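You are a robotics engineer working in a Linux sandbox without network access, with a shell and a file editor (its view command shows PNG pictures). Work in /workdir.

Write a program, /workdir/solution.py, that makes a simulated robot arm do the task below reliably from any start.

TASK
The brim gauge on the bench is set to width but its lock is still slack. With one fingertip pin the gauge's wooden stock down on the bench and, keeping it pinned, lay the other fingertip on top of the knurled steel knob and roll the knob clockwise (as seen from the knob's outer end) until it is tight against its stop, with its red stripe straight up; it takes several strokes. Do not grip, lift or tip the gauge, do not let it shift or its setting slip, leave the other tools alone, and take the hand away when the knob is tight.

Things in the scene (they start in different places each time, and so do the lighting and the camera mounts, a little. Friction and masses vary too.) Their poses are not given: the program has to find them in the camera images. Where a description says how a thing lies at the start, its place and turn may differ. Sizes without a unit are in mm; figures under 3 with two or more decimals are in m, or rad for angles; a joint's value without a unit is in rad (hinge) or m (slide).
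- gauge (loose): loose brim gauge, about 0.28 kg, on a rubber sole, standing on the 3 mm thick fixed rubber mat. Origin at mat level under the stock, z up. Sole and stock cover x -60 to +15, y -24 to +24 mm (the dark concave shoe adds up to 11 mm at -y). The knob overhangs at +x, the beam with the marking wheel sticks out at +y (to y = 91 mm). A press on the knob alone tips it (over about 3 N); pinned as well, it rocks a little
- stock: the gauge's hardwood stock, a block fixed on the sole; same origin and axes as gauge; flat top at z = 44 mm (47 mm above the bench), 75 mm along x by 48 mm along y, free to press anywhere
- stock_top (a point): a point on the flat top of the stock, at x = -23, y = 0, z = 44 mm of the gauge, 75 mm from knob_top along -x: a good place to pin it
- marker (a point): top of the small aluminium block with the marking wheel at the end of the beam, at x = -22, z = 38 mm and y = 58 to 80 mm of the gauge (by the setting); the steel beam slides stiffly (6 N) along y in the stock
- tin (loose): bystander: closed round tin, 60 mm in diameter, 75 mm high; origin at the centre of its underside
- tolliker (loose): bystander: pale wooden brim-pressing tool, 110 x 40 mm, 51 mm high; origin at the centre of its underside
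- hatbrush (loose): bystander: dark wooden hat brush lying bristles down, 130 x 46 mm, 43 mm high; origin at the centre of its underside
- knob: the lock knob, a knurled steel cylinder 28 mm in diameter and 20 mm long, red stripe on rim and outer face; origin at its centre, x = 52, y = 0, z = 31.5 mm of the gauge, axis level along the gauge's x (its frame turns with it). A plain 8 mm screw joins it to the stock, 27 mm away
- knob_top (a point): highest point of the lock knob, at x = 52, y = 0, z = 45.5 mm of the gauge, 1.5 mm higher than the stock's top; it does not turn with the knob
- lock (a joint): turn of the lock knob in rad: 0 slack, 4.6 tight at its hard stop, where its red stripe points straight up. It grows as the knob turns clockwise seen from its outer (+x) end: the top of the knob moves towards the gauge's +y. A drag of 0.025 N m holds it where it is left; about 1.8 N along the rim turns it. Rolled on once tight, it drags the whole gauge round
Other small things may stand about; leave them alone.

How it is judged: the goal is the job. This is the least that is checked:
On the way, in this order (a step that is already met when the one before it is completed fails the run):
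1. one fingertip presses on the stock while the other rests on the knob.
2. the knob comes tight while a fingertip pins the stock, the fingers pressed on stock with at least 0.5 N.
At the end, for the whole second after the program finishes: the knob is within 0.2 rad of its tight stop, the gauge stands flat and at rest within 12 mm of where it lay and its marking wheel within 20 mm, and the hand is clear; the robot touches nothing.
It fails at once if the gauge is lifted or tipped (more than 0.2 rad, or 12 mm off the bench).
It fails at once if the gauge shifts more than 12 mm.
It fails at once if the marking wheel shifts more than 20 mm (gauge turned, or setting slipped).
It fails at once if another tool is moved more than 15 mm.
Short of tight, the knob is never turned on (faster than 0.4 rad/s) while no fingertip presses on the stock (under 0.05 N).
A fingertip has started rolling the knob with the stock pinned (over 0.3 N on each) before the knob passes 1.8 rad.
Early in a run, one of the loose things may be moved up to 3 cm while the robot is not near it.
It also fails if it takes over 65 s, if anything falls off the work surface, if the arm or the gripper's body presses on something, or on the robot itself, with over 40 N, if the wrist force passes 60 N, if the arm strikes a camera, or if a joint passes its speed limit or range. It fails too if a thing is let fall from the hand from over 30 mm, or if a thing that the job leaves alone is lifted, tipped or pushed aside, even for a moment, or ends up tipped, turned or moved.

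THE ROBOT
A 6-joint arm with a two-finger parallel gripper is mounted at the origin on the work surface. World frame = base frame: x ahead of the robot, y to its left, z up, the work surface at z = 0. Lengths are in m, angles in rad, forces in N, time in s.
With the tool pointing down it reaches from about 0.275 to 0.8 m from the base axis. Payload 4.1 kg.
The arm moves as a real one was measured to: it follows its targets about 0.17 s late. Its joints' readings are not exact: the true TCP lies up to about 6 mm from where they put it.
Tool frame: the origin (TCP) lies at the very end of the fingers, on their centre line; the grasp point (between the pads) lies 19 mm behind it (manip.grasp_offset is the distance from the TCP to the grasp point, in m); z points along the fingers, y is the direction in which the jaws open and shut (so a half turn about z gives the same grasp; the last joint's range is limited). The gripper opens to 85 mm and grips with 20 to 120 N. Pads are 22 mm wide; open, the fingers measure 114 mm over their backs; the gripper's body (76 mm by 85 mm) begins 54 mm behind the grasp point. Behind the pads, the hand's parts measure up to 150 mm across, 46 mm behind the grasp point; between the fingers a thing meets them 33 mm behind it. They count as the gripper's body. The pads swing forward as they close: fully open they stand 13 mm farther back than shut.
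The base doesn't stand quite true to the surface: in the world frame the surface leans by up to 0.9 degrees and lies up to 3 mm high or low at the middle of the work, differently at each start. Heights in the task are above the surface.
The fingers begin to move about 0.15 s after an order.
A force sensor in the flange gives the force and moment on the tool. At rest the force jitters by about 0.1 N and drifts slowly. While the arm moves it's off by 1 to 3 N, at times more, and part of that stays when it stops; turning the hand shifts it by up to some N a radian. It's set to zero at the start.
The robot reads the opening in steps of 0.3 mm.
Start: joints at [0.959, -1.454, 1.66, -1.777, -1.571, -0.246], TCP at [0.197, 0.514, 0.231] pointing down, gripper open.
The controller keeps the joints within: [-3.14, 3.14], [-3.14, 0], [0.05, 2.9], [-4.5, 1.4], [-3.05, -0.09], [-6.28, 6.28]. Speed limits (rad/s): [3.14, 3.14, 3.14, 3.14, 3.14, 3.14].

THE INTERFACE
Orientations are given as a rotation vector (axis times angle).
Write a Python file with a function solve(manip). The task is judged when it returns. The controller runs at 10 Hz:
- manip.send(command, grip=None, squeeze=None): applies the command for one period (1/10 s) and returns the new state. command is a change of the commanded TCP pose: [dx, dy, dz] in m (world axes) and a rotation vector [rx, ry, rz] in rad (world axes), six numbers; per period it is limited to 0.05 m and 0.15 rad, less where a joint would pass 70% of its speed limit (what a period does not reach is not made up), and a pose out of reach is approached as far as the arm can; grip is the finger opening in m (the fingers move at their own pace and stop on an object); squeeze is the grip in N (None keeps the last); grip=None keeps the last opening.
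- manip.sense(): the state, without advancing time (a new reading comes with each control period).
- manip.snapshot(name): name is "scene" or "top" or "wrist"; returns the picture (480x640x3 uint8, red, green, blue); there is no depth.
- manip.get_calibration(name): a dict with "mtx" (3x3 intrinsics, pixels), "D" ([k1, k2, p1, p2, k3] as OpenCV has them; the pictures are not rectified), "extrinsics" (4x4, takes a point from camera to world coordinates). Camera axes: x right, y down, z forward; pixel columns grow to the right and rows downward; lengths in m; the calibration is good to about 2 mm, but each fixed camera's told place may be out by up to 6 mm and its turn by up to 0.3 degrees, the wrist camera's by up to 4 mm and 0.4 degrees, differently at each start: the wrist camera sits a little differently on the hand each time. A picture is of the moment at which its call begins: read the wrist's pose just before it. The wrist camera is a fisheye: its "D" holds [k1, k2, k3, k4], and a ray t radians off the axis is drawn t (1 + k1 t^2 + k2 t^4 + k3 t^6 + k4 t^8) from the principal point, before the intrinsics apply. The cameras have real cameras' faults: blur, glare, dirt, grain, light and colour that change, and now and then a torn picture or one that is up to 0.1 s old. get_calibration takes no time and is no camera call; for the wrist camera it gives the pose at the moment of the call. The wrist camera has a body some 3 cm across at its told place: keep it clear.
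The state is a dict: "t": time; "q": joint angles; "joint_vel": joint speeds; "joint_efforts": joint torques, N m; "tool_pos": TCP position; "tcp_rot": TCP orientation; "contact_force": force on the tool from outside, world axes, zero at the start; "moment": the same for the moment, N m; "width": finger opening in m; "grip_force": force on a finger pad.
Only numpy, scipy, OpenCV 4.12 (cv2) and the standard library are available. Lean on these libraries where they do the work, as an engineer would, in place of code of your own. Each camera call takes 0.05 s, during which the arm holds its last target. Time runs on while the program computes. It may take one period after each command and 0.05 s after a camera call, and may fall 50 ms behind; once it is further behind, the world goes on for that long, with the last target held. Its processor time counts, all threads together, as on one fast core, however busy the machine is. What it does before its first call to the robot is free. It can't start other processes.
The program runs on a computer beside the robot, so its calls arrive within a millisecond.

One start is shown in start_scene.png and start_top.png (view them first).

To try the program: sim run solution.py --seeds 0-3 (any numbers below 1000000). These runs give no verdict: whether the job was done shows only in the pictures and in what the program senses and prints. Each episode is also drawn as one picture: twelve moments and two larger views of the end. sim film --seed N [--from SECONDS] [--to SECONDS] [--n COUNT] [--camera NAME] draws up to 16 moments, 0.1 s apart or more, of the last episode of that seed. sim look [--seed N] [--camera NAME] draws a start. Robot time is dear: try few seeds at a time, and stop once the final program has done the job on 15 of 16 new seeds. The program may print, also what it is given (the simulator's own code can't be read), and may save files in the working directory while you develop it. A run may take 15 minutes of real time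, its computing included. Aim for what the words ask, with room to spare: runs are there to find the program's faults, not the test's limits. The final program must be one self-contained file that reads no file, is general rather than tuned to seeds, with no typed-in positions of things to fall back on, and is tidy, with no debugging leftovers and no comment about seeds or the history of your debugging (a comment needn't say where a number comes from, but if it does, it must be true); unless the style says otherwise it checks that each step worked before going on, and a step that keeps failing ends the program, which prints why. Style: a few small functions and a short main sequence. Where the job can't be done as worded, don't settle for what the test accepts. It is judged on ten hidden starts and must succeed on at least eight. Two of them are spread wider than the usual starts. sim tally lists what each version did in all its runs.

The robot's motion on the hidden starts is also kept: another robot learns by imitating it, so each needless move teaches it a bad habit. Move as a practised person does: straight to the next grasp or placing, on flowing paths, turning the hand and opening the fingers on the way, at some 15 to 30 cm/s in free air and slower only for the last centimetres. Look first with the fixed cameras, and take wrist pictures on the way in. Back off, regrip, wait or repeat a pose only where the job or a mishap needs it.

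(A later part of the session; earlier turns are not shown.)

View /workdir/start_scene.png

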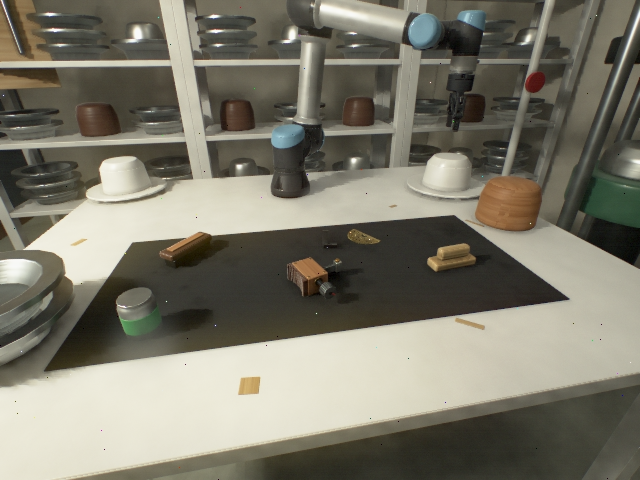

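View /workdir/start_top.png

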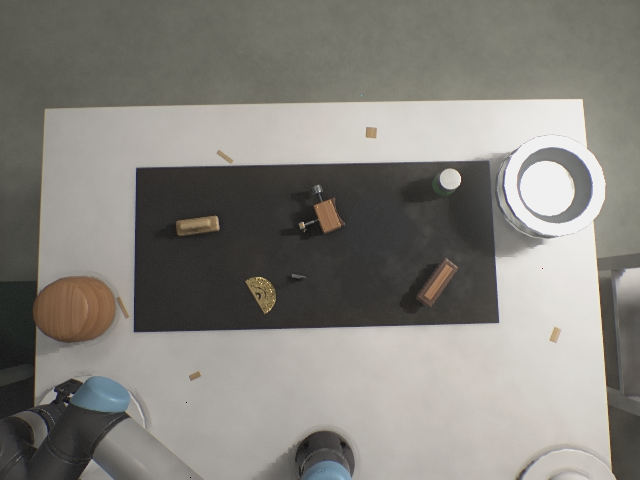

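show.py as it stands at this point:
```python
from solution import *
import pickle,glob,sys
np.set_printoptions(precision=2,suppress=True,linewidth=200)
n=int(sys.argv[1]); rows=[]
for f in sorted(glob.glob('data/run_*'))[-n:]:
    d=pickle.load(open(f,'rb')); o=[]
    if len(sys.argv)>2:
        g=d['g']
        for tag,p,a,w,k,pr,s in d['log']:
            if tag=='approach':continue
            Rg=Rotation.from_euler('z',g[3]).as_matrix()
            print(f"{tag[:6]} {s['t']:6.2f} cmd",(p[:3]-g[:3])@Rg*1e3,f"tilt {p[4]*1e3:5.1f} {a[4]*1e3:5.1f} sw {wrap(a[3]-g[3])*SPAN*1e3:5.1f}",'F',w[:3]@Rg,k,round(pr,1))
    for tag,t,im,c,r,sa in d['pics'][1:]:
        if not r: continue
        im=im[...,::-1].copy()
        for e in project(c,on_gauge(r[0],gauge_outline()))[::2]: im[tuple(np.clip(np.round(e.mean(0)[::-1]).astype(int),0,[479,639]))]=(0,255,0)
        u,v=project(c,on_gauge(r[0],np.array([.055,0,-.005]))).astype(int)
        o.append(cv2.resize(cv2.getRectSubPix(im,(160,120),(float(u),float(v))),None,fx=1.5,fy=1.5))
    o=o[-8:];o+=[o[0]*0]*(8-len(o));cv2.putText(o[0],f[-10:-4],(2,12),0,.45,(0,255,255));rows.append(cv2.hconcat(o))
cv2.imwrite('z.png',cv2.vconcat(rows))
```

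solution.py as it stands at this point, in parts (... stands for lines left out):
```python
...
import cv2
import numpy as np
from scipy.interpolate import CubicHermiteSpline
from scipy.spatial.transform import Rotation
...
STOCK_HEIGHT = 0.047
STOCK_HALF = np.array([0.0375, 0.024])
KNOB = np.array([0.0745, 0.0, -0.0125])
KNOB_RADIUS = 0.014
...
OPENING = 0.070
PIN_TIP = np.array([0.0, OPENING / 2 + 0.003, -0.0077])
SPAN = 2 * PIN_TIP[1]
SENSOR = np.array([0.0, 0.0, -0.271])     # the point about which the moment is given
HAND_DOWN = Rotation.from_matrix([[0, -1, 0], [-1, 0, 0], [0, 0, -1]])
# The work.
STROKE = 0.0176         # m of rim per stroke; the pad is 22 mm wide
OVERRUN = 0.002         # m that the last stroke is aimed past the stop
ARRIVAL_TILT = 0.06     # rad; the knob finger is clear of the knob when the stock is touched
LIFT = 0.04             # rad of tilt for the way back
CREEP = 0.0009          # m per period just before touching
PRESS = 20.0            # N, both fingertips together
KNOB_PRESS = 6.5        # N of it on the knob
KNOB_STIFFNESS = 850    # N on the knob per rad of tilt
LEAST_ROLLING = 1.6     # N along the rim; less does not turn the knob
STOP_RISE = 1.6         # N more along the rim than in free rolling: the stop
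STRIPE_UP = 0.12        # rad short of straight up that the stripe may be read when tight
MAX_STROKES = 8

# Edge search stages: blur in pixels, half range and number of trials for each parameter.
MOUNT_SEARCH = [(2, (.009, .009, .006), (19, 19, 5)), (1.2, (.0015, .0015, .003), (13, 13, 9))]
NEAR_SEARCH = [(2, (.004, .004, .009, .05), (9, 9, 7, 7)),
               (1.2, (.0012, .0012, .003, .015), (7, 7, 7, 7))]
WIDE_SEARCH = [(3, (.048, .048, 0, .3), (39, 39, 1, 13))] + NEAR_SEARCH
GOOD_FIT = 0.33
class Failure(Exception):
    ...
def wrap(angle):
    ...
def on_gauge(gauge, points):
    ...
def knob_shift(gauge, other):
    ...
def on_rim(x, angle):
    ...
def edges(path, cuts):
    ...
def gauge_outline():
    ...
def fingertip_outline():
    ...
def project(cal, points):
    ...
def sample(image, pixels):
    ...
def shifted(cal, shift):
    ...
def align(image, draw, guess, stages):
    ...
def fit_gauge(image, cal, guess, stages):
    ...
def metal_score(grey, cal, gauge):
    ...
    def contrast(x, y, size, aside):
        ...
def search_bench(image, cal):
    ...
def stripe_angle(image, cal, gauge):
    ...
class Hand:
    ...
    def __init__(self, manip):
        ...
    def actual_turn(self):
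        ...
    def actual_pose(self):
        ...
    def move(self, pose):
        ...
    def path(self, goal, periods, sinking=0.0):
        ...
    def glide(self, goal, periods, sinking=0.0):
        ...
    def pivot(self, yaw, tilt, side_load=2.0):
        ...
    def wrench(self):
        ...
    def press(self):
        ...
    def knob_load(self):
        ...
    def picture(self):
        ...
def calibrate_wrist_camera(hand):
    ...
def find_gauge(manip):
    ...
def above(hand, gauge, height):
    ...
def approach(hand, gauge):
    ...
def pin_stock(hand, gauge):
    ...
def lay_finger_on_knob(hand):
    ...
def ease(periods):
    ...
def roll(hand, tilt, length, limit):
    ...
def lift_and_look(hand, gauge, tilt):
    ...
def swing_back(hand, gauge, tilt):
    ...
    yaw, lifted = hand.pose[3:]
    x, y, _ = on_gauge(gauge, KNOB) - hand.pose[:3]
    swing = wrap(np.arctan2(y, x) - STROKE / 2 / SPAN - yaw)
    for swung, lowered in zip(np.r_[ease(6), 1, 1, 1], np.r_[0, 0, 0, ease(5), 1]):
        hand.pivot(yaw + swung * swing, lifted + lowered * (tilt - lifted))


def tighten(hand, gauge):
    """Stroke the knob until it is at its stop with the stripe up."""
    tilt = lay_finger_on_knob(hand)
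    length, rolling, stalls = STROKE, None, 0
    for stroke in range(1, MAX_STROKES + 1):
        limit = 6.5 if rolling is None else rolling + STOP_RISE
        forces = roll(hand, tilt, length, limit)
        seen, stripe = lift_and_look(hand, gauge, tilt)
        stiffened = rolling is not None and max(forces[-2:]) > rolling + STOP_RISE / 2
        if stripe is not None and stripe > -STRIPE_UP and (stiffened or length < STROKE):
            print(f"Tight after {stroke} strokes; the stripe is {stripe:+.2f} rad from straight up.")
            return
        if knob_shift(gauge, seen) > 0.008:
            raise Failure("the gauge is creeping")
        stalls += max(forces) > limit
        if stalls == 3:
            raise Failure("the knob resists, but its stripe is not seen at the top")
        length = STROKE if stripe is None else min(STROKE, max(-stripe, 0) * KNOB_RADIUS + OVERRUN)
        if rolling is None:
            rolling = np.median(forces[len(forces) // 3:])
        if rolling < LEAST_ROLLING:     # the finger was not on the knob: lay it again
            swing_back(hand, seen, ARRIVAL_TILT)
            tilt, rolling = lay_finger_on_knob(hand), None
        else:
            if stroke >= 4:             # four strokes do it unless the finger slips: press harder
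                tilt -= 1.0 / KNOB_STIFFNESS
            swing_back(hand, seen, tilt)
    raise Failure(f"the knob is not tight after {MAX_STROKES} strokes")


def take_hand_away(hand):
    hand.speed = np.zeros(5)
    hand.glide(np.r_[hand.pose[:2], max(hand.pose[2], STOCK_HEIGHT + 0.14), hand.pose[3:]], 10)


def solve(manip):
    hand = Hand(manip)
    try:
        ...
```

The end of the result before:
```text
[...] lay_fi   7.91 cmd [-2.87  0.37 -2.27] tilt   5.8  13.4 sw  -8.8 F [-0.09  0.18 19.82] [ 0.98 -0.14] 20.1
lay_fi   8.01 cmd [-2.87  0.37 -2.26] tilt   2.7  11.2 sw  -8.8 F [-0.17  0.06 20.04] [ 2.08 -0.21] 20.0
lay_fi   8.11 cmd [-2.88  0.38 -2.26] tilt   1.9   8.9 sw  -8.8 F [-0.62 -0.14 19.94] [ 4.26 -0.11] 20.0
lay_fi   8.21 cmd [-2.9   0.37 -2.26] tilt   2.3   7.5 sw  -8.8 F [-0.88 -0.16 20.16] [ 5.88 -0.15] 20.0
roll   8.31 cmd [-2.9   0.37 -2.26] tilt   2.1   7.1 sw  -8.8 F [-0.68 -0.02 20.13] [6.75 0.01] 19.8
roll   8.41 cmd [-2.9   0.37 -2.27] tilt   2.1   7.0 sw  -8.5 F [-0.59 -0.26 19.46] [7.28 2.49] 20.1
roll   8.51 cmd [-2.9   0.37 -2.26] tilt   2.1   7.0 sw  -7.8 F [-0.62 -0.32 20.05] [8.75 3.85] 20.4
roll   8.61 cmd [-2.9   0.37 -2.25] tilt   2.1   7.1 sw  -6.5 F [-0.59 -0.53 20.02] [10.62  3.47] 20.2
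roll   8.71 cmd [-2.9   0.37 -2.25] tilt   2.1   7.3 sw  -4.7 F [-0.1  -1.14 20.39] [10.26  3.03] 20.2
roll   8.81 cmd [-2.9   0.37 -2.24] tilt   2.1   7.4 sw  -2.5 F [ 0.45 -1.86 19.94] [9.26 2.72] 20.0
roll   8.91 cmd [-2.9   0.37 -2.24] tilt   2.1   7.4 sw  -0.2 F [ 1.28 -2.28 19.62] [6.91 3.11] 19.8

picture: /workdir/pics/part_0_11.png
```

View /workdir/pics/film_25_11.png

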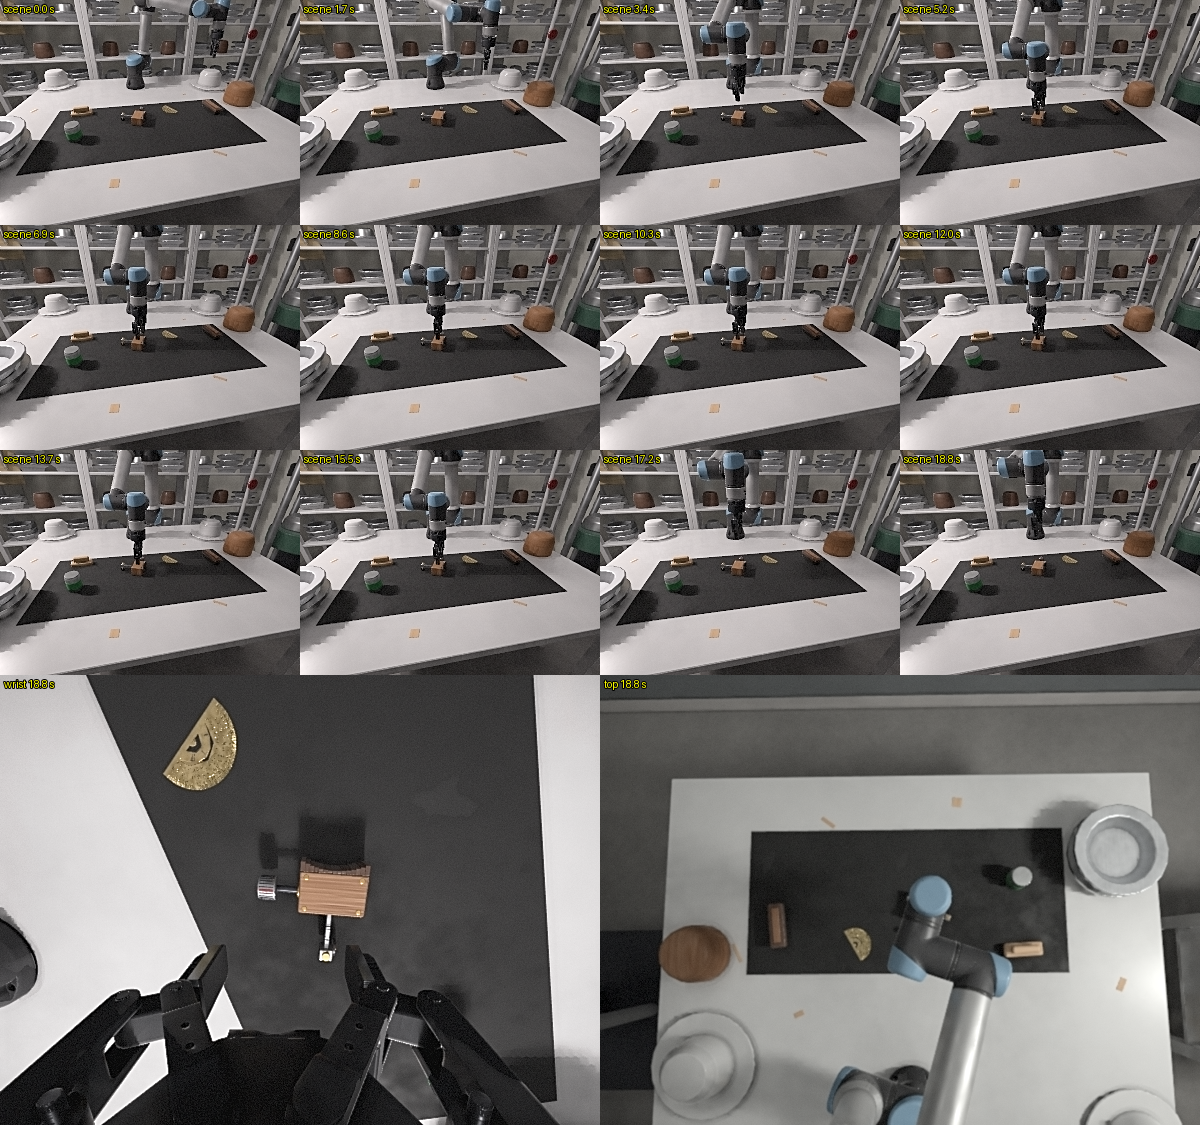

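```bash
cd /workdir; sim film --seed 11 --camera wrist --from 15.9 --to 16.6 --n 8; sim film --seed 10 --camera wrist --from 15.9 --to 16.6 --n 8; ls -t pics | head -3; python3 -c "
import cv2,glob,os
f=sorted(glob.glob('pics/part*'),key=os.path.getmtime)[-2:]
I=[cv2.imread(x) for x in f];print(f,[i.shape for i in I])
cv2.imwrite('z.png',cv2.vconcat(I))"
```

View /workdir/z.png

```text
picture: /workdir/pics/part_1_11.png
picture: /workdir/pics/part_2_10.png
part_2_10.png
part_1_11.png
part_0_11.png
['pics/part_1_11.png', 'pics/part_2_10.png'] [(900, 1200, 3), (900, 1200, 3)]
```

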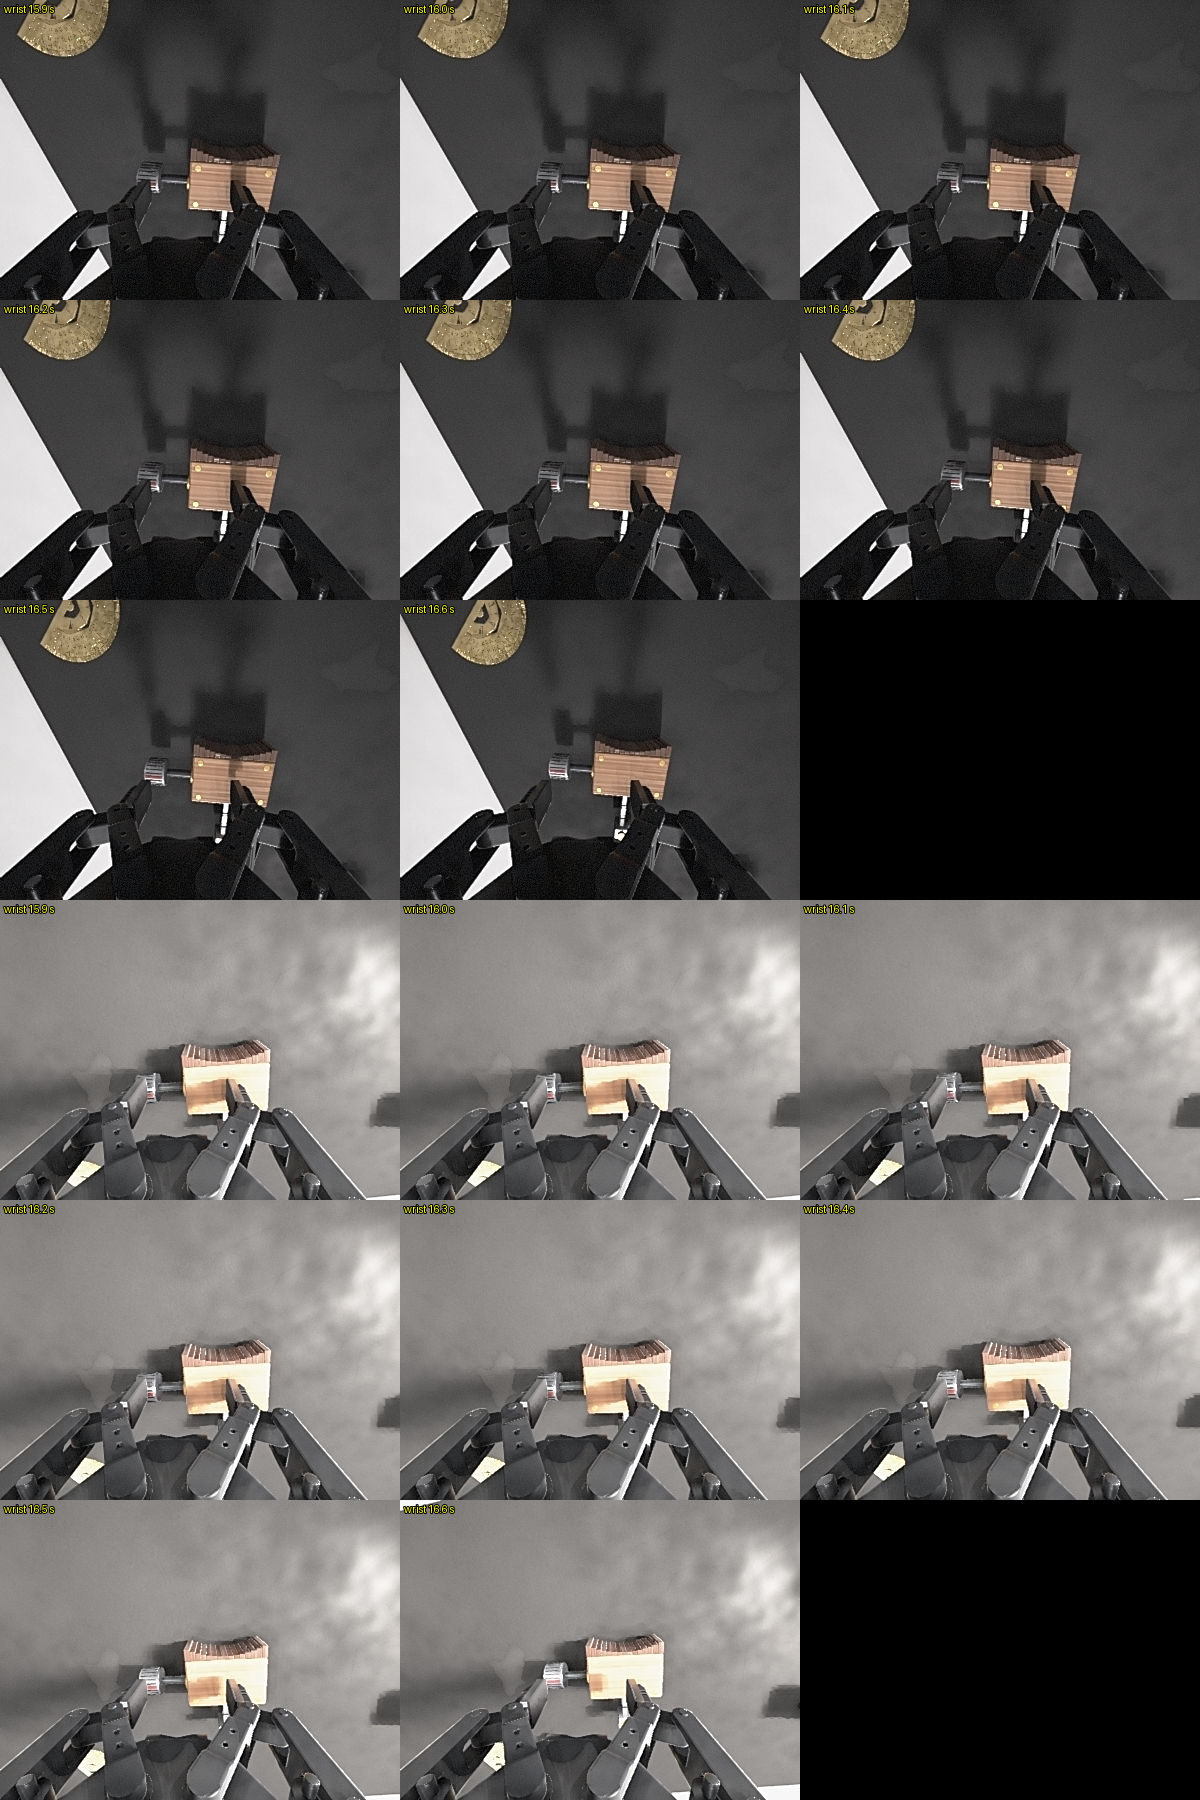

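```bash
cd /workdir; python3 - <<'E'
s=open('solution.py').read()
def rep(a,b):
    global s
    assert s.count(a)==1,a
    s=s.replace(a,b)
i=s.index("def tighten"); j=s.index("def take_hand_away")
s=s[:i]+'''def tighten(hand, gauge):
    """Stroke the knob until it is at its stop with the stripe up."""
    tilt = lay_finger_on_knob(hand)
    length, rolling, limit, stalls = STROKE, None, MOST_ROLLING, 0
    for stroke in range(1, MAX_STROKES + 1):
        forces = roll(hand, tilt, length, limit)
        seen, stripe = lift_and_look(hand, gauge, tilt)
        stalled = max(forces) > limit
        stiffened = rolling is not None and max(forces[-2:]) > rolling + STOP_RISE / 2
        if stripe is not None and (stalled or stiffened or length < STROKE):
            if stripe > -STRIPE_UP * (2 if stalled else 1):
                print(f"Tight after {stroke} strokes; the stripe reads {stripe:+.2f} rad from straight up.")
                return
        if knob_shift(gauge, seen) > 0.008:
            raise Failure("the gauge is creeping")
        stalls += stalled
        if stalls == 3:
            raise Failure("the knob resists, but its stripe is not seen at the top")
        length = STROKE if stripe is None else min(STROKE, max(-stripe, 0) * KNOB_RADIUS + OVERRUN)
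        if rolling is None:
            if np.median(forces) < LEAST_ROLLING:   # the finger was not on the knob: lay it again
                swing_back(hand, seen, ARRIVAL_TILT)
                tilt = lay_finger_on_knob(hand)
                continue
            rolling = np.median(forces[len(forces) // 3:])
            limit = min(max(rolling + STOP_RISE, max(forces) + 0.6), MOST_ROLLING)
        if stroke >= 4:     # four strokes do it unless the finger slips: press harder
            tilt -= 1.0 / KNOB_STIFFNESS
        swing_back(hand, seen, tilt)
    raise Failure(f"the knob is not tight after {MAX_STROKES} strokes")


'''+s[j:]
rep("STRIPE_UP = 0.12        # rad short of straight up that the stripe may be read when tight","STRIPE_UP = 0.1         # rad of reading error allowed; twice that if the stop was plainly felt")
rep("STOP_RISE = 1.6 ","MOST_ROLLING = 6.0      # N along the rim at which any stroke is cut short\nSTOP_RISE = 1.6 ")
rep("KNOB_PRESS = 6.5        # N of it on the knob","KNOB_PRESS = 5.5        # N of it on the knob as a stroke begins; it grows in mid-stroke")
open('solution.py','w').write(s)
E
sed -n 1,55p solution.py; sed -n '/the steps/,$p' solution.py; sim run solution.py --seeds 5000-5007
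```

```text
"""Pin the brim gauge with one fingertip and roll its lock knob tight with the other.

The hand pivots about the pinning fingertip: a turn about the vertical rolls the knob, a small
tilt lifts the other fingertip for the way back. The wrist camera is kept on the gauge's -y side,
where it sees the red stripe coming up.

A gauge pose is (x, y, z, yaw) of the middle of the stock's top.
A hand pose is (x, y, z) of the pinning fingertip, then yaw and tilt (knob finger up).
"""
import cv2
import numpy as np
from scipy.interpolate import CubicHermiteSpline
from scipy.spatial.transform import Rotation

cv2.setNumThreads(1)

# The gauge, measured from the middle of the stock's top.
STOCK_HEIGHT = 0.047
STOCK_HALF = np.array([0.0375, 0.024])
KNOB = np.array([0.0745, 0.0, -0.0125])
KNOB_RADIUS = 0.014

# The hand, in the tool frame.
OPENING = 0.070
PIN_TIP = np.array([0.0, OPENING / 2 + 0.003, -0.0077])
SPAN = 2 * PIN_TIP[1]
SENSOR = np.array([0.0, 0.0, -0.271])     # the point about which the moment is given
HAND_DOWN = Rotation.from_matrix([[0, -1, 0], [-1, 0, 0], [0, 0, -1]])

# The work.
STROKE = 0.0176         # m of rim per stroke; the pad is 22 mm wide
OVERRUN = 0.002         # m that the last stroke is aimed past the stop
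ARRIVAL_TILT = 0.06     # rad; the knob finger is clear of the knob when the stock is touched
LIFT = 0.04             # rad of tilt for the way back
CREEP = 0.0009          # m per period just before touching
PRESS = 20.0            # N, both fingertips together
KNOB_PRESS = 5.5        # N of it on the knob as a stroke begins; it grows in mid-stroke
KNOB_STIFFNESS = 850    # N on the knob per rad of tilt
LEAST_ROLLING = 1.6     # N along the rim; less does not turn the knob
MOST_ROLLING = 6.0      # N along the rim at which any stroke is cut short
STOP_RISE = 1.6         # N more along the rim than in free rolling: the stop
STRIPE_UP = 0.1         # rad of reading error allowed; twice that if the stop was plainly felt
MAX_STROKES = 8

# Edge search stages: blur in pixels, half range and number of trials for each parameter.
MOUNT_SEARCH = [(2, (.009, .009, .006), (19, 19, 5)), (1.2, (.0015, .0015, .003), (13, 13, 9))]
NEAR_SEARCH = [(2, (.004, .004, .009, .05), (9, 9, 7, 7)),
               (1.2, (.0012, .0012, .003, .015), (7, 7, 7, 7))]
WIDE_SEARCH = [(3, (.048, .048, 0, .3), (39, 39, 1, 13))] + NEAR_SEARCH
GOOD_FIT = 0.33


class Failure(Exception):
    """A step did not work; the message says why."""

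# ---------------------------------------------------------------- the steps

def calibrate_wrist_camera(hand):
    """Find where the camera really sits on the hand from where it sees the open fingertips."""
    turn = hand.actual_turn()
    tips = fingertip_outline() @ turn.as_matrix().T + hand.state["tool_pos"]
    for _ in range(3):
        image, cal = hand.picture()
        error, score = align(image, lambda d: project(shifted(cal, turn.apply(d)), tips),
                             np.zeros(3), MOUNT_SEARCH)
        if score > 0.55:
            hand.mount_error = error
            return
    print("The fingertips do not show clearly: using the wrist camera's calibration as told.")


def find_gauge(manip):
    for _ in range(5):
        gauge, score = search_bench(manip.snapshot("top"), manip.get_calibration("top"))
        if score > 0.99:
            return gauge
    raise Failure("the top camera does not show the gauge")


def above(hand, gauge, height):
    """The hand pose so high over the start of a stroke."""
    yaw = hand.pose[3] + wrap(gauge[3] - STROKE / 2 / SPAN - hand.pose[3])
    return np.r_[on_gauge(gauge, [KNOB[0] - SPAN, 0, height]), yaw, ARRIVAL_TILT]


def approach(hand, gauge):
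    """Fly in over the gauge and sink towards it, until two wrist pictures agree on its pose."""
    goal = above(hand, gauge, 0.08)
    distance, turn = np.linalg.norm((goal - hand.pose)[:3]), abs((goal - hand.pose)[3])
    hand.glide(goal, int(max(distance / 0.022, turn / 0.09, 10)) + 1, sinking=0.007)
    last = None
    for _ in range(7):
        seen, score = fit_gauge(*hand.picture(), np.r_[gauge[:2], STOCK_HEIGHT, gauge[3]], WIDE_SEARCH)
        if score < GOOD_FIT:
            hand.glide(above(hand, gauge, 0.07), 4)
            continue
        if last is not None and knob_shift(last, seen) < 0.009:
            return np.r_[seen[:2], max(seen[2], last[2]), seen[3]]
        periods = 6 + int(knob_shift(gauge, seen) / 0.012)
        hand.glide(above(hand, seen, 0.04), periods, sinking=0.005 if last is None else 0.0)
        gauge = last = seen
    raise Failure("the wrist camera does not show the gauge")


def pin_stock(hand, gauge):
    """Sink until the fingertip meets the stock, then build up the press."""
    creep = above(hand, gauge, 0.0065) - np.outer(np.arange(22), [0, 0, CREEP, 0, 0])
    free = [hand.wrench()]
    for pose in np.vstack([hand.path(creep[0], 8, CREEP), creep[1:]]):
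        hand.move(pose)
        if hand.press() > 0.5:
            break
        free.append(hand.wrench())
    else:
        raise Failure("the fingertip did not meet the stock")
    hand.wrench_zero = np.mean(free[-4:], axis=0)
    hand.move(np.r_[pose[:2], hand.actual_pose()[2] - 0.0013, pose[3:]])
    for _ in range(20):
        hand.pivot(*hand.pose[3:], side_load=0)
        if abs(hand.press() - PRESS) < 7:
            return
    raise Failure("the press on the stock does not settle")


def lay_finger_on_knob(hand):
    """Tilt the hand until the other fingertip presses on the knob; returns that tilt."""
    idle, loads, tilts = [], [], []
    for _ in range(4):
        tilts.append(hand.pose[4] - 0.004)
        hand.pivot(hand.pose[3], tilts[-1], side_load=0)
        idle.append(hand.knob_load()[0])
    while len(tilts) < 60 and tilts[-1] > -0.04:
        loads.append(hand.knob_load()[0] - np.mean(idle))
        reached = np.mean(tilts[-3:-1])     # the arm follows late
        tilts.append(reached - np.clip((KNOB_PRESS - loads[-1]) / KNOB_STIFFNESS, -0.009, 0.009))
        if len(loads) >= 3 and np.mean(loads[-3:]) > 0.7 * KNOB_PRESS:
            return np.mean(tilts[-3:])
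        hand.pivot(hand.pose[3], tilts[-1], side_load=0)
    raise Failure("the other fingertip did not meet the knob")


def ease(periods):
    return (1 - np.cos(np.pi * np.arange(1, periods + 1) / periods)) / 2


def roll(hand, tilt, length, limit):
    """One stroke, cut short if the rolling force passes the limit; returns the forces met."""
    start, forces = hand.pose[3], []
    for share in np.r_[ease(int(5 + 6 * length / STROKE)), 1]:
        hand.pivot(start + share * length / SPAN, tilt)
        forces.append(hand.knob_load()[1])
        if forces[-1] > limit:
            hand.pivot(start + wrap(hand.actual_pose()[3] - start), tilt)
            break
    return forces


def lift_and_look(hand, gauge, tilt):
    """Lift the knob finger; returns the gauge's pose and the stripe's angle."""
    for share in ease(3):
        hand.pivot(hand.pose[3], tilt + share * LIFT)
    for _ in range(3):
        image, cal = hand.picture()
        pose, score = fit_gauge(image, cal, gauge, NEAR_SEARCH)
        if score > GOOD_FIT * 0.6:
            return pose, stripe_angle(image, cal, pose)
        hand.pivot(*hand.pose[3:])
    return gauge, None


def swing_back(hand, gauge, tilt):
    """Carry the lifted finger back to the start of a stroke and lower it to the tilt."""
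    yaw, lifted = hand.pose[3:]
    x, y, _ = on_gauge(gauge, KNOB) - hand.pose[:3]
    swing = wrap(np.arctan2(y, x) - STROKE / 2 / SPAN - yaw)
    for swung, lowered in zip(np.r_[ease(6), 1, 1, 1], np.r_[0, 0, 0, ease(5), 1]):
        hand.pivot(yaw + swung * swing, lifted + lowered * (tilt - lifted))


def tighten(hand, gauge):
    """Stroke the knob until it is at its stop with the stripe up."""
    tilt = lay_finger_on_knob(hand)
    length, rolling, limit, stalls = STROKE, None, MOST_ROLLING, 0
    for stroke in range(1, MAX_STROKES + 1):
        forces = roll(hand, tilt, length, limit)
        seen, stripe = lift_and_look(hand, gauge, tilt)
        stalled = max(forces) > limit
        stiffened = rolling is not None and max(forces[-2:]) > rolling + STOP_RISE / 2
        if stripe is not None and (stalled or stiffened or length < STROKE):
            if stripe > -STRIPE_UP * (2 if stalled else 1):
                print(f"Tight after {stroke} strokes; the stripe reads {stripe:+.2f} rad from straight up.")
                return
        if knob_shift(gauge, seen) > 0.008:
            raise Failure("the gauge is creeping")
        stalls += stalled
        if stalls == 3:
            raise Failure("the knob resists, but its stripe is not seen at the top")
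        length = STROKE if stripe is None else min(STROKE, max(-stripe, 0) * KNOB_RADIUS + OVERRUN)
        if rolling is None:
            if np.median(forces) < LEAST_ROLLING:   # the finger was not on the knob: lay it again
                swing_back(hand, seen, ARRIVAL_TILT)
                tilt = lay_finger_on_knob(hand)
                continue
            rolling = np.median(forces[len(forces) // 3:])
            limit = min(max(rolling + STOP_RISE, max(forces) + 0.6), MOST_ROLLING)
        if stroke >= 4:     # four strokes do it unless the finger slips: press harder
            tilt -= 1.0 / KNOB_STIFFNESS
        swing_back(hand, seen, tilt)
    raise Failure(f"the knob is not tight after {MAX_STROKES} strokes")


def take_hand_away(hand):
    hand.speed = np.zeros(5)
    hand.glide(np.r_[hand.pose[:2], max(hand.pose[2], STOCK_HEIGHT + 0.14), hand.pose[3:]], 10)


def solve(manip):
    hand = Hand(manip)
    try:
        calibrate_wrist_camera(hand)
        gauge = approach(hand, find_gauge(manip))
        pin_stock(hand, gauge)
        tighten(hand, gauge)
    except Failure as reason:
        print(f"Stopped: {reason}.")
    take_hand_away(hand)
seed 5000: ran (18.58 s, 0.08 s of it while the program computed)
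  peaks (forces smoothed over 0.04 s; joint_speed as a share of its limit): {'wrist_N': 21.44, 'joint_speed': 0.23}
  printed:
    Tight after 4 strokes; the stripe reads -0.06 rad from straight up.
seed 5001: ran (16.72 s, 0.07 s of it while the program computed)
  peaks (forces smoothed over 0.04 s; joint_speed as a share of its limit): {'wrist_N': 22.21, 'joint_speed': 0.6}
  printed:
    Tight after 3 strokes; the stripe reads +0.03 rad from straight up.
seed 5002: ran (21.94 s, 0.09 s of it while the program computed)
  peaks (forces smoothed over 0.04 s; joint_speed as a share of its limit): {'wrist_N': 23.28, 'joint_speed': 0.25}
  printed:
    Tight after 5 strokes; the stripe reads -0.01 rad from straight up.
seed 5003: ran (18.89 s, 0.09 s of it while the program computed)
  peaks (forces smoothed over 0.04 s; joint_speed as a share of its limit): {'wrist_N': 22.1, 'joint_speed': 0.25}
  printed:
    Tight after 4 strokes; the stripe reads +0.15 rad from straight up.
seed 5004: ran (18.26 s, 0.06 s of it while the program computed)
  peaks (forces smoothed over 0.04 s; joint_speed as a share of its limit): {'wrist_N': 28.43, 'joint_speed': 0.69}
  printed:
    Tight after 4 strokes; the stripe reads -0.01 rad from straight up.
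seed 5005: ran (15.62 s, 0.07 s of it while the program computed)
  peaks (forces smoothed over 0.04 s; joint_speed as a share of its limit): {'wrist_N': 21.74, 'joint_speed': 0.56}
  printed:
    Tight after 3 strokes; the stripe reads -0.05 rad from straight up.
seed 5006: ran (21.52 s, 0.07 s of it while the program computed)
  peaks (forces smoothed over 0.04 s; joint_speed as a share of its limit): {'wrist_N': 20.86, 'joint_speed': 0.22}
  printed:
    Tight after 5 strokes; the stripe reads -0.08 rad from straight up.
seed 5007: ran (19.57 s, 0.07 s of it while the program computed)
  peaks (forces smoothed over 0.04 s; joint_speed as a share of its limit): {'wrist_N': 21.05, 'joint_speed': 0.22}
  printed:
    Tight after 4 strokes; the stripe reads -0.02 rad from straight up.
seed 5000 drawn, picture: /workdir/pics/film_33_5000.png
seed 5001 drawn, picture: /workdir/pics/film_33_5001.png
seed 5002 drawn, picture: /workdir/pics/film_33_5002.png
seed 5003 drawn, picture: /workdir/pics/film_33_5003.png
seed 5004 drawn, picture: /workdir/pics/film_33_5004.png
seed 5005 drawn, picture: /workdir/pics/film_33_5005.png
seed 5006 drawn, picture: /workdir/pics/film_33_5006.png
seed 5007 drawn, picture: /workdir/pics/film_33_5007.png
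8 run
```

```bash
cd /workdir; python3 - <<'E'
s=open('solution.py').read()
def rep(a,b):
    global s
    assert s.count(a)==1,a
    s=s.replace(a,b)
rep('''    goal = above(hand, gauge, 0.08)
    distance, turn = np.linalg.norm((goal - hand.pose)[:3]), abs((goal - hand.pose)[3])
    hand.glide(goal, int(max(distance / 0.022, turn / 0.09, 10)) + 1, sinking=0.007)
''','''    goal = above(hand, gauge, 0.08)
    hand.glide(goal, flight_periods(hand.pose, goal), sinking=0.007)
''')
rep('''def approach(''','''def flight_periods(start, goal):
    """Periods for a free flight at 22 cm/s, or slower if the hand or the last joint turns far."""
    distance, turn = np.linalg.norm(goal[:3] - start[:3]), goal[3] - start[3]
    base_turn = np.arctan2(goal[1], goal[0]) - np.arctan2(start[1], start[0])
    return 1 + int(max(distance / 0.022, abs(turn) / 0.09, abs(turn - base_turn) / 0.11, 10))


def approach(''')
open('solution.py','w').write(s)
w=open('wrap.txt').read()
w=w.replace("l[1][4]-l[2][4]>-.012 and l[2][4]>.04","l[2][4]>min(k[2][4] for k in LOG if k[0]=='roll')+.025")
open('wrap.txt','w').write(w)
E
cat solution.py wrap.txt > dev.py; sim run dev.py --seeds 5002-5004;sim run dev.py --seeds 5006; python3 show.py 4
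```

View /workdir/z.png

```text
seed 5002: ran (22.29 s, 0.09 s of it while the program computed)
  peaks (forces smoothed over 0.04 s; joint_speed as a share of its limit): {'wrist_N': 23.28, 'joint_speed': 0.25}
  printed:
    Tight after 5 strokes; the stripe reads -0.01 rad from straight up.
    log 1799214801.89 T 20.6 mount [ 2.  -1.8 -3. ] top [ 494.    31.    47.  2722.7] wrist-top [ -2.5  -9.7   3.  -53.3]
     approach 2.69 [-0.2  0.4  0.   5. ] sc 0.60 stripe None
     approach 3.34 [0. 0. 0. 0.] sc 0.59 stripe None
     lift_and 7.99 [ 0.2  1.  -3.   0. ] sc 0.46 stripe None
     lift_and 12.34 [-0.1  1.1 -3.  11.7] sc 0.48 stripe None
     lift_and 14.79 [-0.   1.3 -3.   5. ] sc 0.46 stripe None
     lift_and 17.24 [1.1 0.1 0.  0. ] sc 0.47 stripe -0.837
     lift_and 19.59 [ 0.1  1.2 -3.   1.7] sc 0.47 stripe -0.008
     solve 20.94 [-0.6  0.4 -1.   6.7] sc 0.63 stripe -0.058
     touch-seen 0.8 peak 21.7
     lifted FB -0.2
     roll FB 0.5 press 19.4..20.5 [0.  0.1 0.5 0.7 0.6 0.5 0.6 0.7 0.5 0.7 0.4 0.3]
     roll FB 6.2 press 19.5..20.4 [-0.2  1.7  1.8  2.4  2.7  2.6  2.5  2.3  2.5  2.5  2.1  1.9]
     roll FB 6.1 press 18.9..21.7 [-2.6  0.4  1.6  2.1  2.5  2.4  2.5  2.4  2.2  2.3  1.6  1.4]
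     roll FB 6.3 press 19.0..21.7 [-2.3  0.4  1.7  2.1  2.5  2.5  2.8  2.5  2.3  2.3  1.8  1.6]
     roll FB 7.6 press 19.3..21.4 [-2.2  0.5  2.2  2.5  2.5  2.3  2.5  2.6  3.6  4.4  4.8]
seed 5003: ran (19.24 s, 0.09 s of it while the program computed)
  peaks (forces smoothed over 0.04 s; joint_speed as a share of its limit): {'wrist_N': 22.1, 'joint_speed': 0.25}
  printed:
    Tight after 4 strokes; the stripe reads +0.15 rad from straight up.
    log 1799214799.63 T 17.6 mount [4.7 2.3 0.8] top [ 572.  -140.    47.  2722.7] wrist-top [  1.9  -0.7   1.  -43.3]
     approach 3.59 [-0.4  0.7  0.   0. ] sc 0.74 stripe None
     approach 4.24 [0. 0. 0. 0.] sc 0.72 stripe None
     lift_and 9.49 [ 0.5 -0.2  0.  15. ] sc 0.57 stripe None
     lift_and 11.94 [  0.7  -0.1   0.  -16.7] sc 0.56 stripe -1.518
     lift_and 14.39 [-0.3  1.4 -4.   6.7] sc 0.55 stripe -0.542
     lift_and 16.54 [  0.6  -0.4   0.  -21.7] sc 0.57 stripe 0.145
     solve 17.89 [-0.8  0.7  0.  11.7] sc 0.78 stripe -0.056
     touch-seen 1.1 peak 22.2
     lifted FB -1.0
     roll FB 8.7 press 19.8..21.2 [0.  2.4 3.  3.4 2.8 2.3 3.  3.1 2.9 3.1 3.3 3. ]
     roll FB 7.5 press 19.4..21.5 [-2.   0.6  2.2  2.5  3.   3.1  3.1  3.   3.3  3.3  2.7  2.8]
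     roll FB 7.7 press 20.0..22.1 [-1.7 -0.2  1.9  2.9  3.   2.4  2.3  2.8  3.1  3.3  3.1  3.5]
     roll FB 7.7 press 19.8..22.2 [-2.1  0.8  1.9  2.   2.6  2.8  2.7  5.   5. ]
seed 5004: ran (19.22 s, 0.07 s of it while the program computed)
  peaks (forces smoothed over 0.04 s; joint_speed as a share of its limit): {'wrist_N': 33.65, 'joint_speed': 0.57}
  printed:
    Tight after 4 strokes; the stripe reads -0.00 rad from straight up.
    log 1799214800.26 T 17.6 mount [ 3.5 -1.8  2.3] top [ 467.    22.    47.  5131.3] wrist-top [ 4.1 -3.1 -1.  38.3]
     approach 3.27 [ 0.3  0.5 -1.  -5. ] sc 0.79 stripe None
     approach 3.92 [0. 0. 0. 0.] sc 0.76 stripe None
     lift_and 9.17 [-0.2 -0.4  0.  -6.7] sc 0.60 stripe None
     lift_and 11.62 [-0.4  0.2 -1.   0. ] sc 0.63 stripe None
     lift_and 14.07 [-0.2 -0.4  0.   5. ] sc 0.60 stripe -1.008
     lift_and 16.52 [-0.2 -0.4  0.  15. ] sc 0.57 stripe -0.004
     solve 17.87 [ 0.8  0.7 -1.  10. ] sc 0.80 stripe -0.044
     touch-seen 0.0 peak 30.7
     lifted FB -0.1
     roll FB 9.6 press 18.2..22.3 [-0.4  2.5  2.9  3.2  2.8  2.7  2.7  2.6  2.6  2.9  2.9  2.4]
     roll FB 9.0 press 19.3..21.0 [-2.5 -0.1  2.1  2.5  2.8  2.4  2.7  2.6  2.7  2.7  2.4  2.2]
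     roll FB 9.1 press 19.1..20.7 [-2.3  0.2  1.6  2.5  2.1  2.4  2.7  2.5  2.5  2.1  2.1  1.8]
     roll FB 9.2 press 20.0..21.1 [-1.7  1.   1.7  2.   2.4  3.1  2.8  2.8  2.2  3.3  6.3  5.8]
seed 5002 drawn, picture: /workdir/pics/film_36_5002.png
seed 5003 drawn, picture: /workdir/pics/film_36_5003.png
seed 5004 drawn, picture: /workdir/pics/film_36_5004.png
3 run
seed 5006: ran (21.87 s, 0.07 s of it while the program computed)
  peaks (forces smoothed over 0.04 s; joint_speed as a share of its limit): {'wrist_N': 20.86, 'joint_speed': 0.22}
  printed:
    Tight after 5 strokes; the stripe reads -0.08 rad from straight up.
    log 1799214819.18 T 20.2 mount [5.5 1.5 0.8] top [ 626.   -62.    47.  2199.1] wrist-top [  5.3  -6.4  -1.  -25. ]
     approach 3.37 [-1.4  0.   1.  -1.7] sc 0.66 stripe None
     approach 4.02 [0. 0. 0. 0.] sc 0.61 stripe None
     lift_and 10.27 [-0.8 -0.4  1.   0. ] sc 0.56 stripe None
     lift_and 12.72 [-0.8 -0.2  1.   5. ] sc 0.51 stripe -1.674
     lift_and 15.17 [-1.1 -0.5  1.   1.7] sc 0.51 stripe -0.617
     lift_and 17.32 [-1.3  0.6 -1.   1.7] sc 0.52 stripe -0.101
     lift_and 19.17 [-1.5  0.3  0.  -5. ] sc 0.54 stripe -0.084
     solve 20.52 [-0.9  0.6  0.   6.7] sc 0.66 stripe -0.152
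     touch-seen 3.7 peak 20.9
     lifted FB 2.2
     roll FB 7.5 press 19.3..20.6 [0.4 2.3 2.6 2.4 2.6 2.7 2.9 2.7 2.5 2.6 2.5 2.1]
     roll FB 7.5 press 19.4..20.6 [-1.2  0.6  1.9  2.5  2.7  2.8  2.4  2.8  2.6  2.6  2.6  2.3]
     roll FB 6.8 press 19.4..20.5 [-1.5  0.7  1.9  2.4  2.7  2.5  2.6  2.3  2.5  2.7  2.1  2.1]
     roll FB 7.3 press 19.4..20.6 [-1.1  0.9  2.   2.4  2.6  2.5  2.7  3.6  4.2]
     roll FB 9.4 press 20.1..20.6 [-1.3  0.2  3.   4.1  4.6  3.9]
seed 5006 drawn, picture: /workdir/pics/film_37_5006.png
1 run
```

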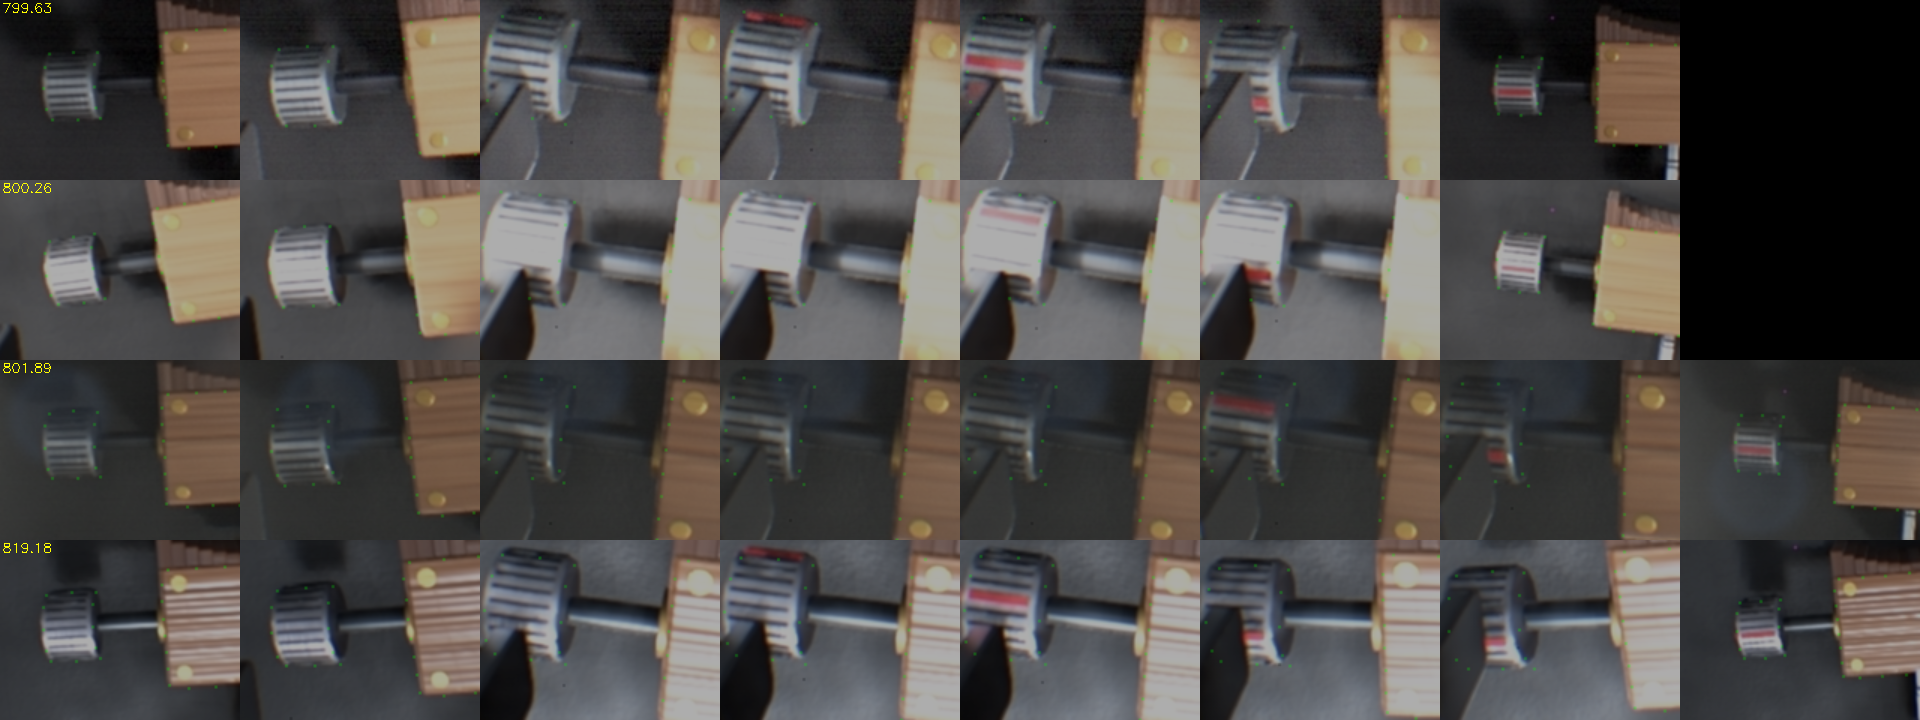

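```bash
cd /workdir; python3 - <<'E'
from solution import *
import pickle,glob
np.set_printoptions(precision=1,suppress=True,linewidth=250)
for f in sorted(glob.glob('data/run_*'))[7:]:
    d=pickle.load(open(f,'rb'));L=d['log']
    i=[k for k,l in enumerate(L) if l[5]>.5][0]; j=[k for k,l in enumerate(L) if l[0]=='roll'][0]
    print(f[-10:-4],'r %.2f'%np.hypot(*d['g'][:2]));print('  press',np.array([l[5] for l in L[i:i+16]]))
    print('  defl',np.array([(l[2][2]-l[1][2])*1e3 for l in L[j-3:j]]),' load',np.array([l[4][0] for l in L[i:j+2] if l[0]!='pin_stock']))
E
```

```text
571.13 r 0.63
  press [ 7.5 15.6 16.4 16.8 17.  17.  17.  17.1 17.2 17.6 17.9 18.2 18.4 18.5 18.6 18.8]
  defl [1.7 1.7 1.7]  load [-1.9 -1.9 -1.3 -0.9 -2.2 -0.9 -0.7 -0.5  0.2 -1.1 -0.6 -0.1  0.5  0.6  0.   0.3  0.1  1.4  1.3  2.3  4.6  4.8  5.   6.4]
571.59 r 0.49
  press [ 1.8 15.9 19.2 20.  19.  17.2 15.8 15.5 16.3 17.7 18.9 19.5 19.4 18.8 18.2 18. ]
  defl [1.3 1.3 1.3]  load [-0.1 -0.6  1.6  0.6  0.7  1.3  0.9  0.6  0.5  0.8  1.9  2.5  2.4  2.2  2.7  4.6  6.5  7.3  7.7  6.9]
571.67 r 0.67
  press [ 9.3 16.2 15.8 15.7 15.8 16.1 16.4 16.8 17.1 17.4 17.7 17.9 18.1 18.5 18.8 19. ]
  defl [1.9 1.9 1.9]  load [-0.1  0.1  0.8  0.7  0.4 -0.1  1.2  0.7  0.  -0.9  1.   3.7  6.5  6.9  6.7  7.6]
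591.13 r 0.72
  press [ 5.8 11.9 12.6 13.7 14.8 15.5 16.  16.4 16.7 17.  17.2 17.4 17.7 17.9 18.3 19. ]
  defl [2.2 2.2 2.2]  load [ 0.9 -0.2  1.9  1.3  0.2 -0.6  0.2  1.2  1.7  3.6  2.4  2.7  3.7  6.1  7.6  8.9  8.1  8.4]
655.65 r 0.53
  press [ 5.8 17.5 19.5 19.2 17.8 16.1 15.3 15.9 17.4 19.3 20.3 20.4 19.8 19.  18.7 18.8]
  defl [1.8 1.7 1.7]  load [-0.4 -0.2  1.1  3.2  1.   0.7  0.5  0.3  0.3 -0.  -0.1 -0.7 -0.8 -0.2  1.   0.3  1.6  6.3  8.5  7.6  6.9  7.7]
656.20 r 0.49
  press [ 9.7 22.8 23.8 21.3 17.4 14.3 13.7 15.6 18.6 21.2 22.  21.2 19.6 18.4 18.3 19.1]
  defl [1.4 1.5 1.5]  load [-0.2 -1.3 -0.2  1.7  2.2  1.5  1.5  1.   1.6  2.4  1.3  1.8  1.3  0.6 -0.7  0.9  0.6  2.8  2.7  4.4  5.5  6.2  6.4  7. ]
658.01 r 0.58
  press [ 9.8 18.9 19.1 18.3 17.  15.9 15.7 16.5 17.8 19.  19.9 20.2 20.1 19.9 19.6 19.5]
  defl [1.8 1.8 1.8]  load [ 0.   1.3  1.  -0.  -1.2  0.2  0.5  1.1  1.4  1.3  1.1  1.5  1.3  2.3  1.9  4.3  6.5  7.3  6.6  7.2]
658.74 r 0.64
  press [ 8.8 16.7 16.9 16.6 16.4 16.3 16.6 17.2 18.1 18.8 19.4 19.7 19.7 19.6 19.6 19.8]
  defl [1.9 1.9 1.9]  load [-0.1  0.1 -0.3 -1.9 -1.  -1.1  0.2 -0.5  1.1 -1.  -0.4  0.4  0.2  0.7  0.3  0.1  0.9  1.   2.1  4.3  5.9  6.7  7.3]
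799.63 r 0.59
  press [11.3 19.9 19.3 17.6 16.  15.1 15.2 16.1 17.4 18.7 19.5 19.8 19.7 19.4 19.2 19.2]
  defl [2. 2. 2.]  load [-0.  -1.2 -0.9 -1.5 -1.5 -0.4  0.   0.3 -0.   0.4  0.1 -0.2  0.2  0.2 -0.4 -0.4  1.7  4.4  4.5  4.7  5.6]
800.26 r 0.47
  press [15.5 30.7 30.1 23.4 15.6 10.7 10.7 14.7 20.3 23.8 23.5 20.5 17.1 15.7 17.1 20. ]
  defl [1.2 1.1 1.2]  load [ 0.6  0.1  0.2  1.  -0.1  0.3  0.7  0.8  1.1  0.9  2.1  2.4  2.1  2.4  3.4  4.3  5.4  6.2  6.8]
801.89 r 0.49
  press [ 5.4 18.8 21.2 20.4 18.1 15.6 14.4 15.  17.1 19.8 21.4 21.5 20.4 19.1 18.4 18.7]
  defl [1.5 1.5 1.6]  load [-1.4 -2.2 -1.6  0.   1.1  1.3  1.9  1.2  2.3  2.   2.7  2.   3.   1.3  1.9]
819.18 r 0.63
  press [ 6.1 14.2 15.3 16.  16.3 16.3 16.4 16.7 17.3 18.1 18.8 19.3 19.5 19.6 19.6 19.6]
  defl [2.2 2.2 2.2]  load [-0.3  1.4 -0.5  1.4  1.   2.1  2.   3.4  3.5  3.8  2.3  3.6  2.8  3.2  2.6  2.8  2.4  3.4  2.7  2.7  3.1  1.6  2.5  2.5  2.8  3.   2.9  3.3  4.6  4.1  5.5  6.4  5.2]
```

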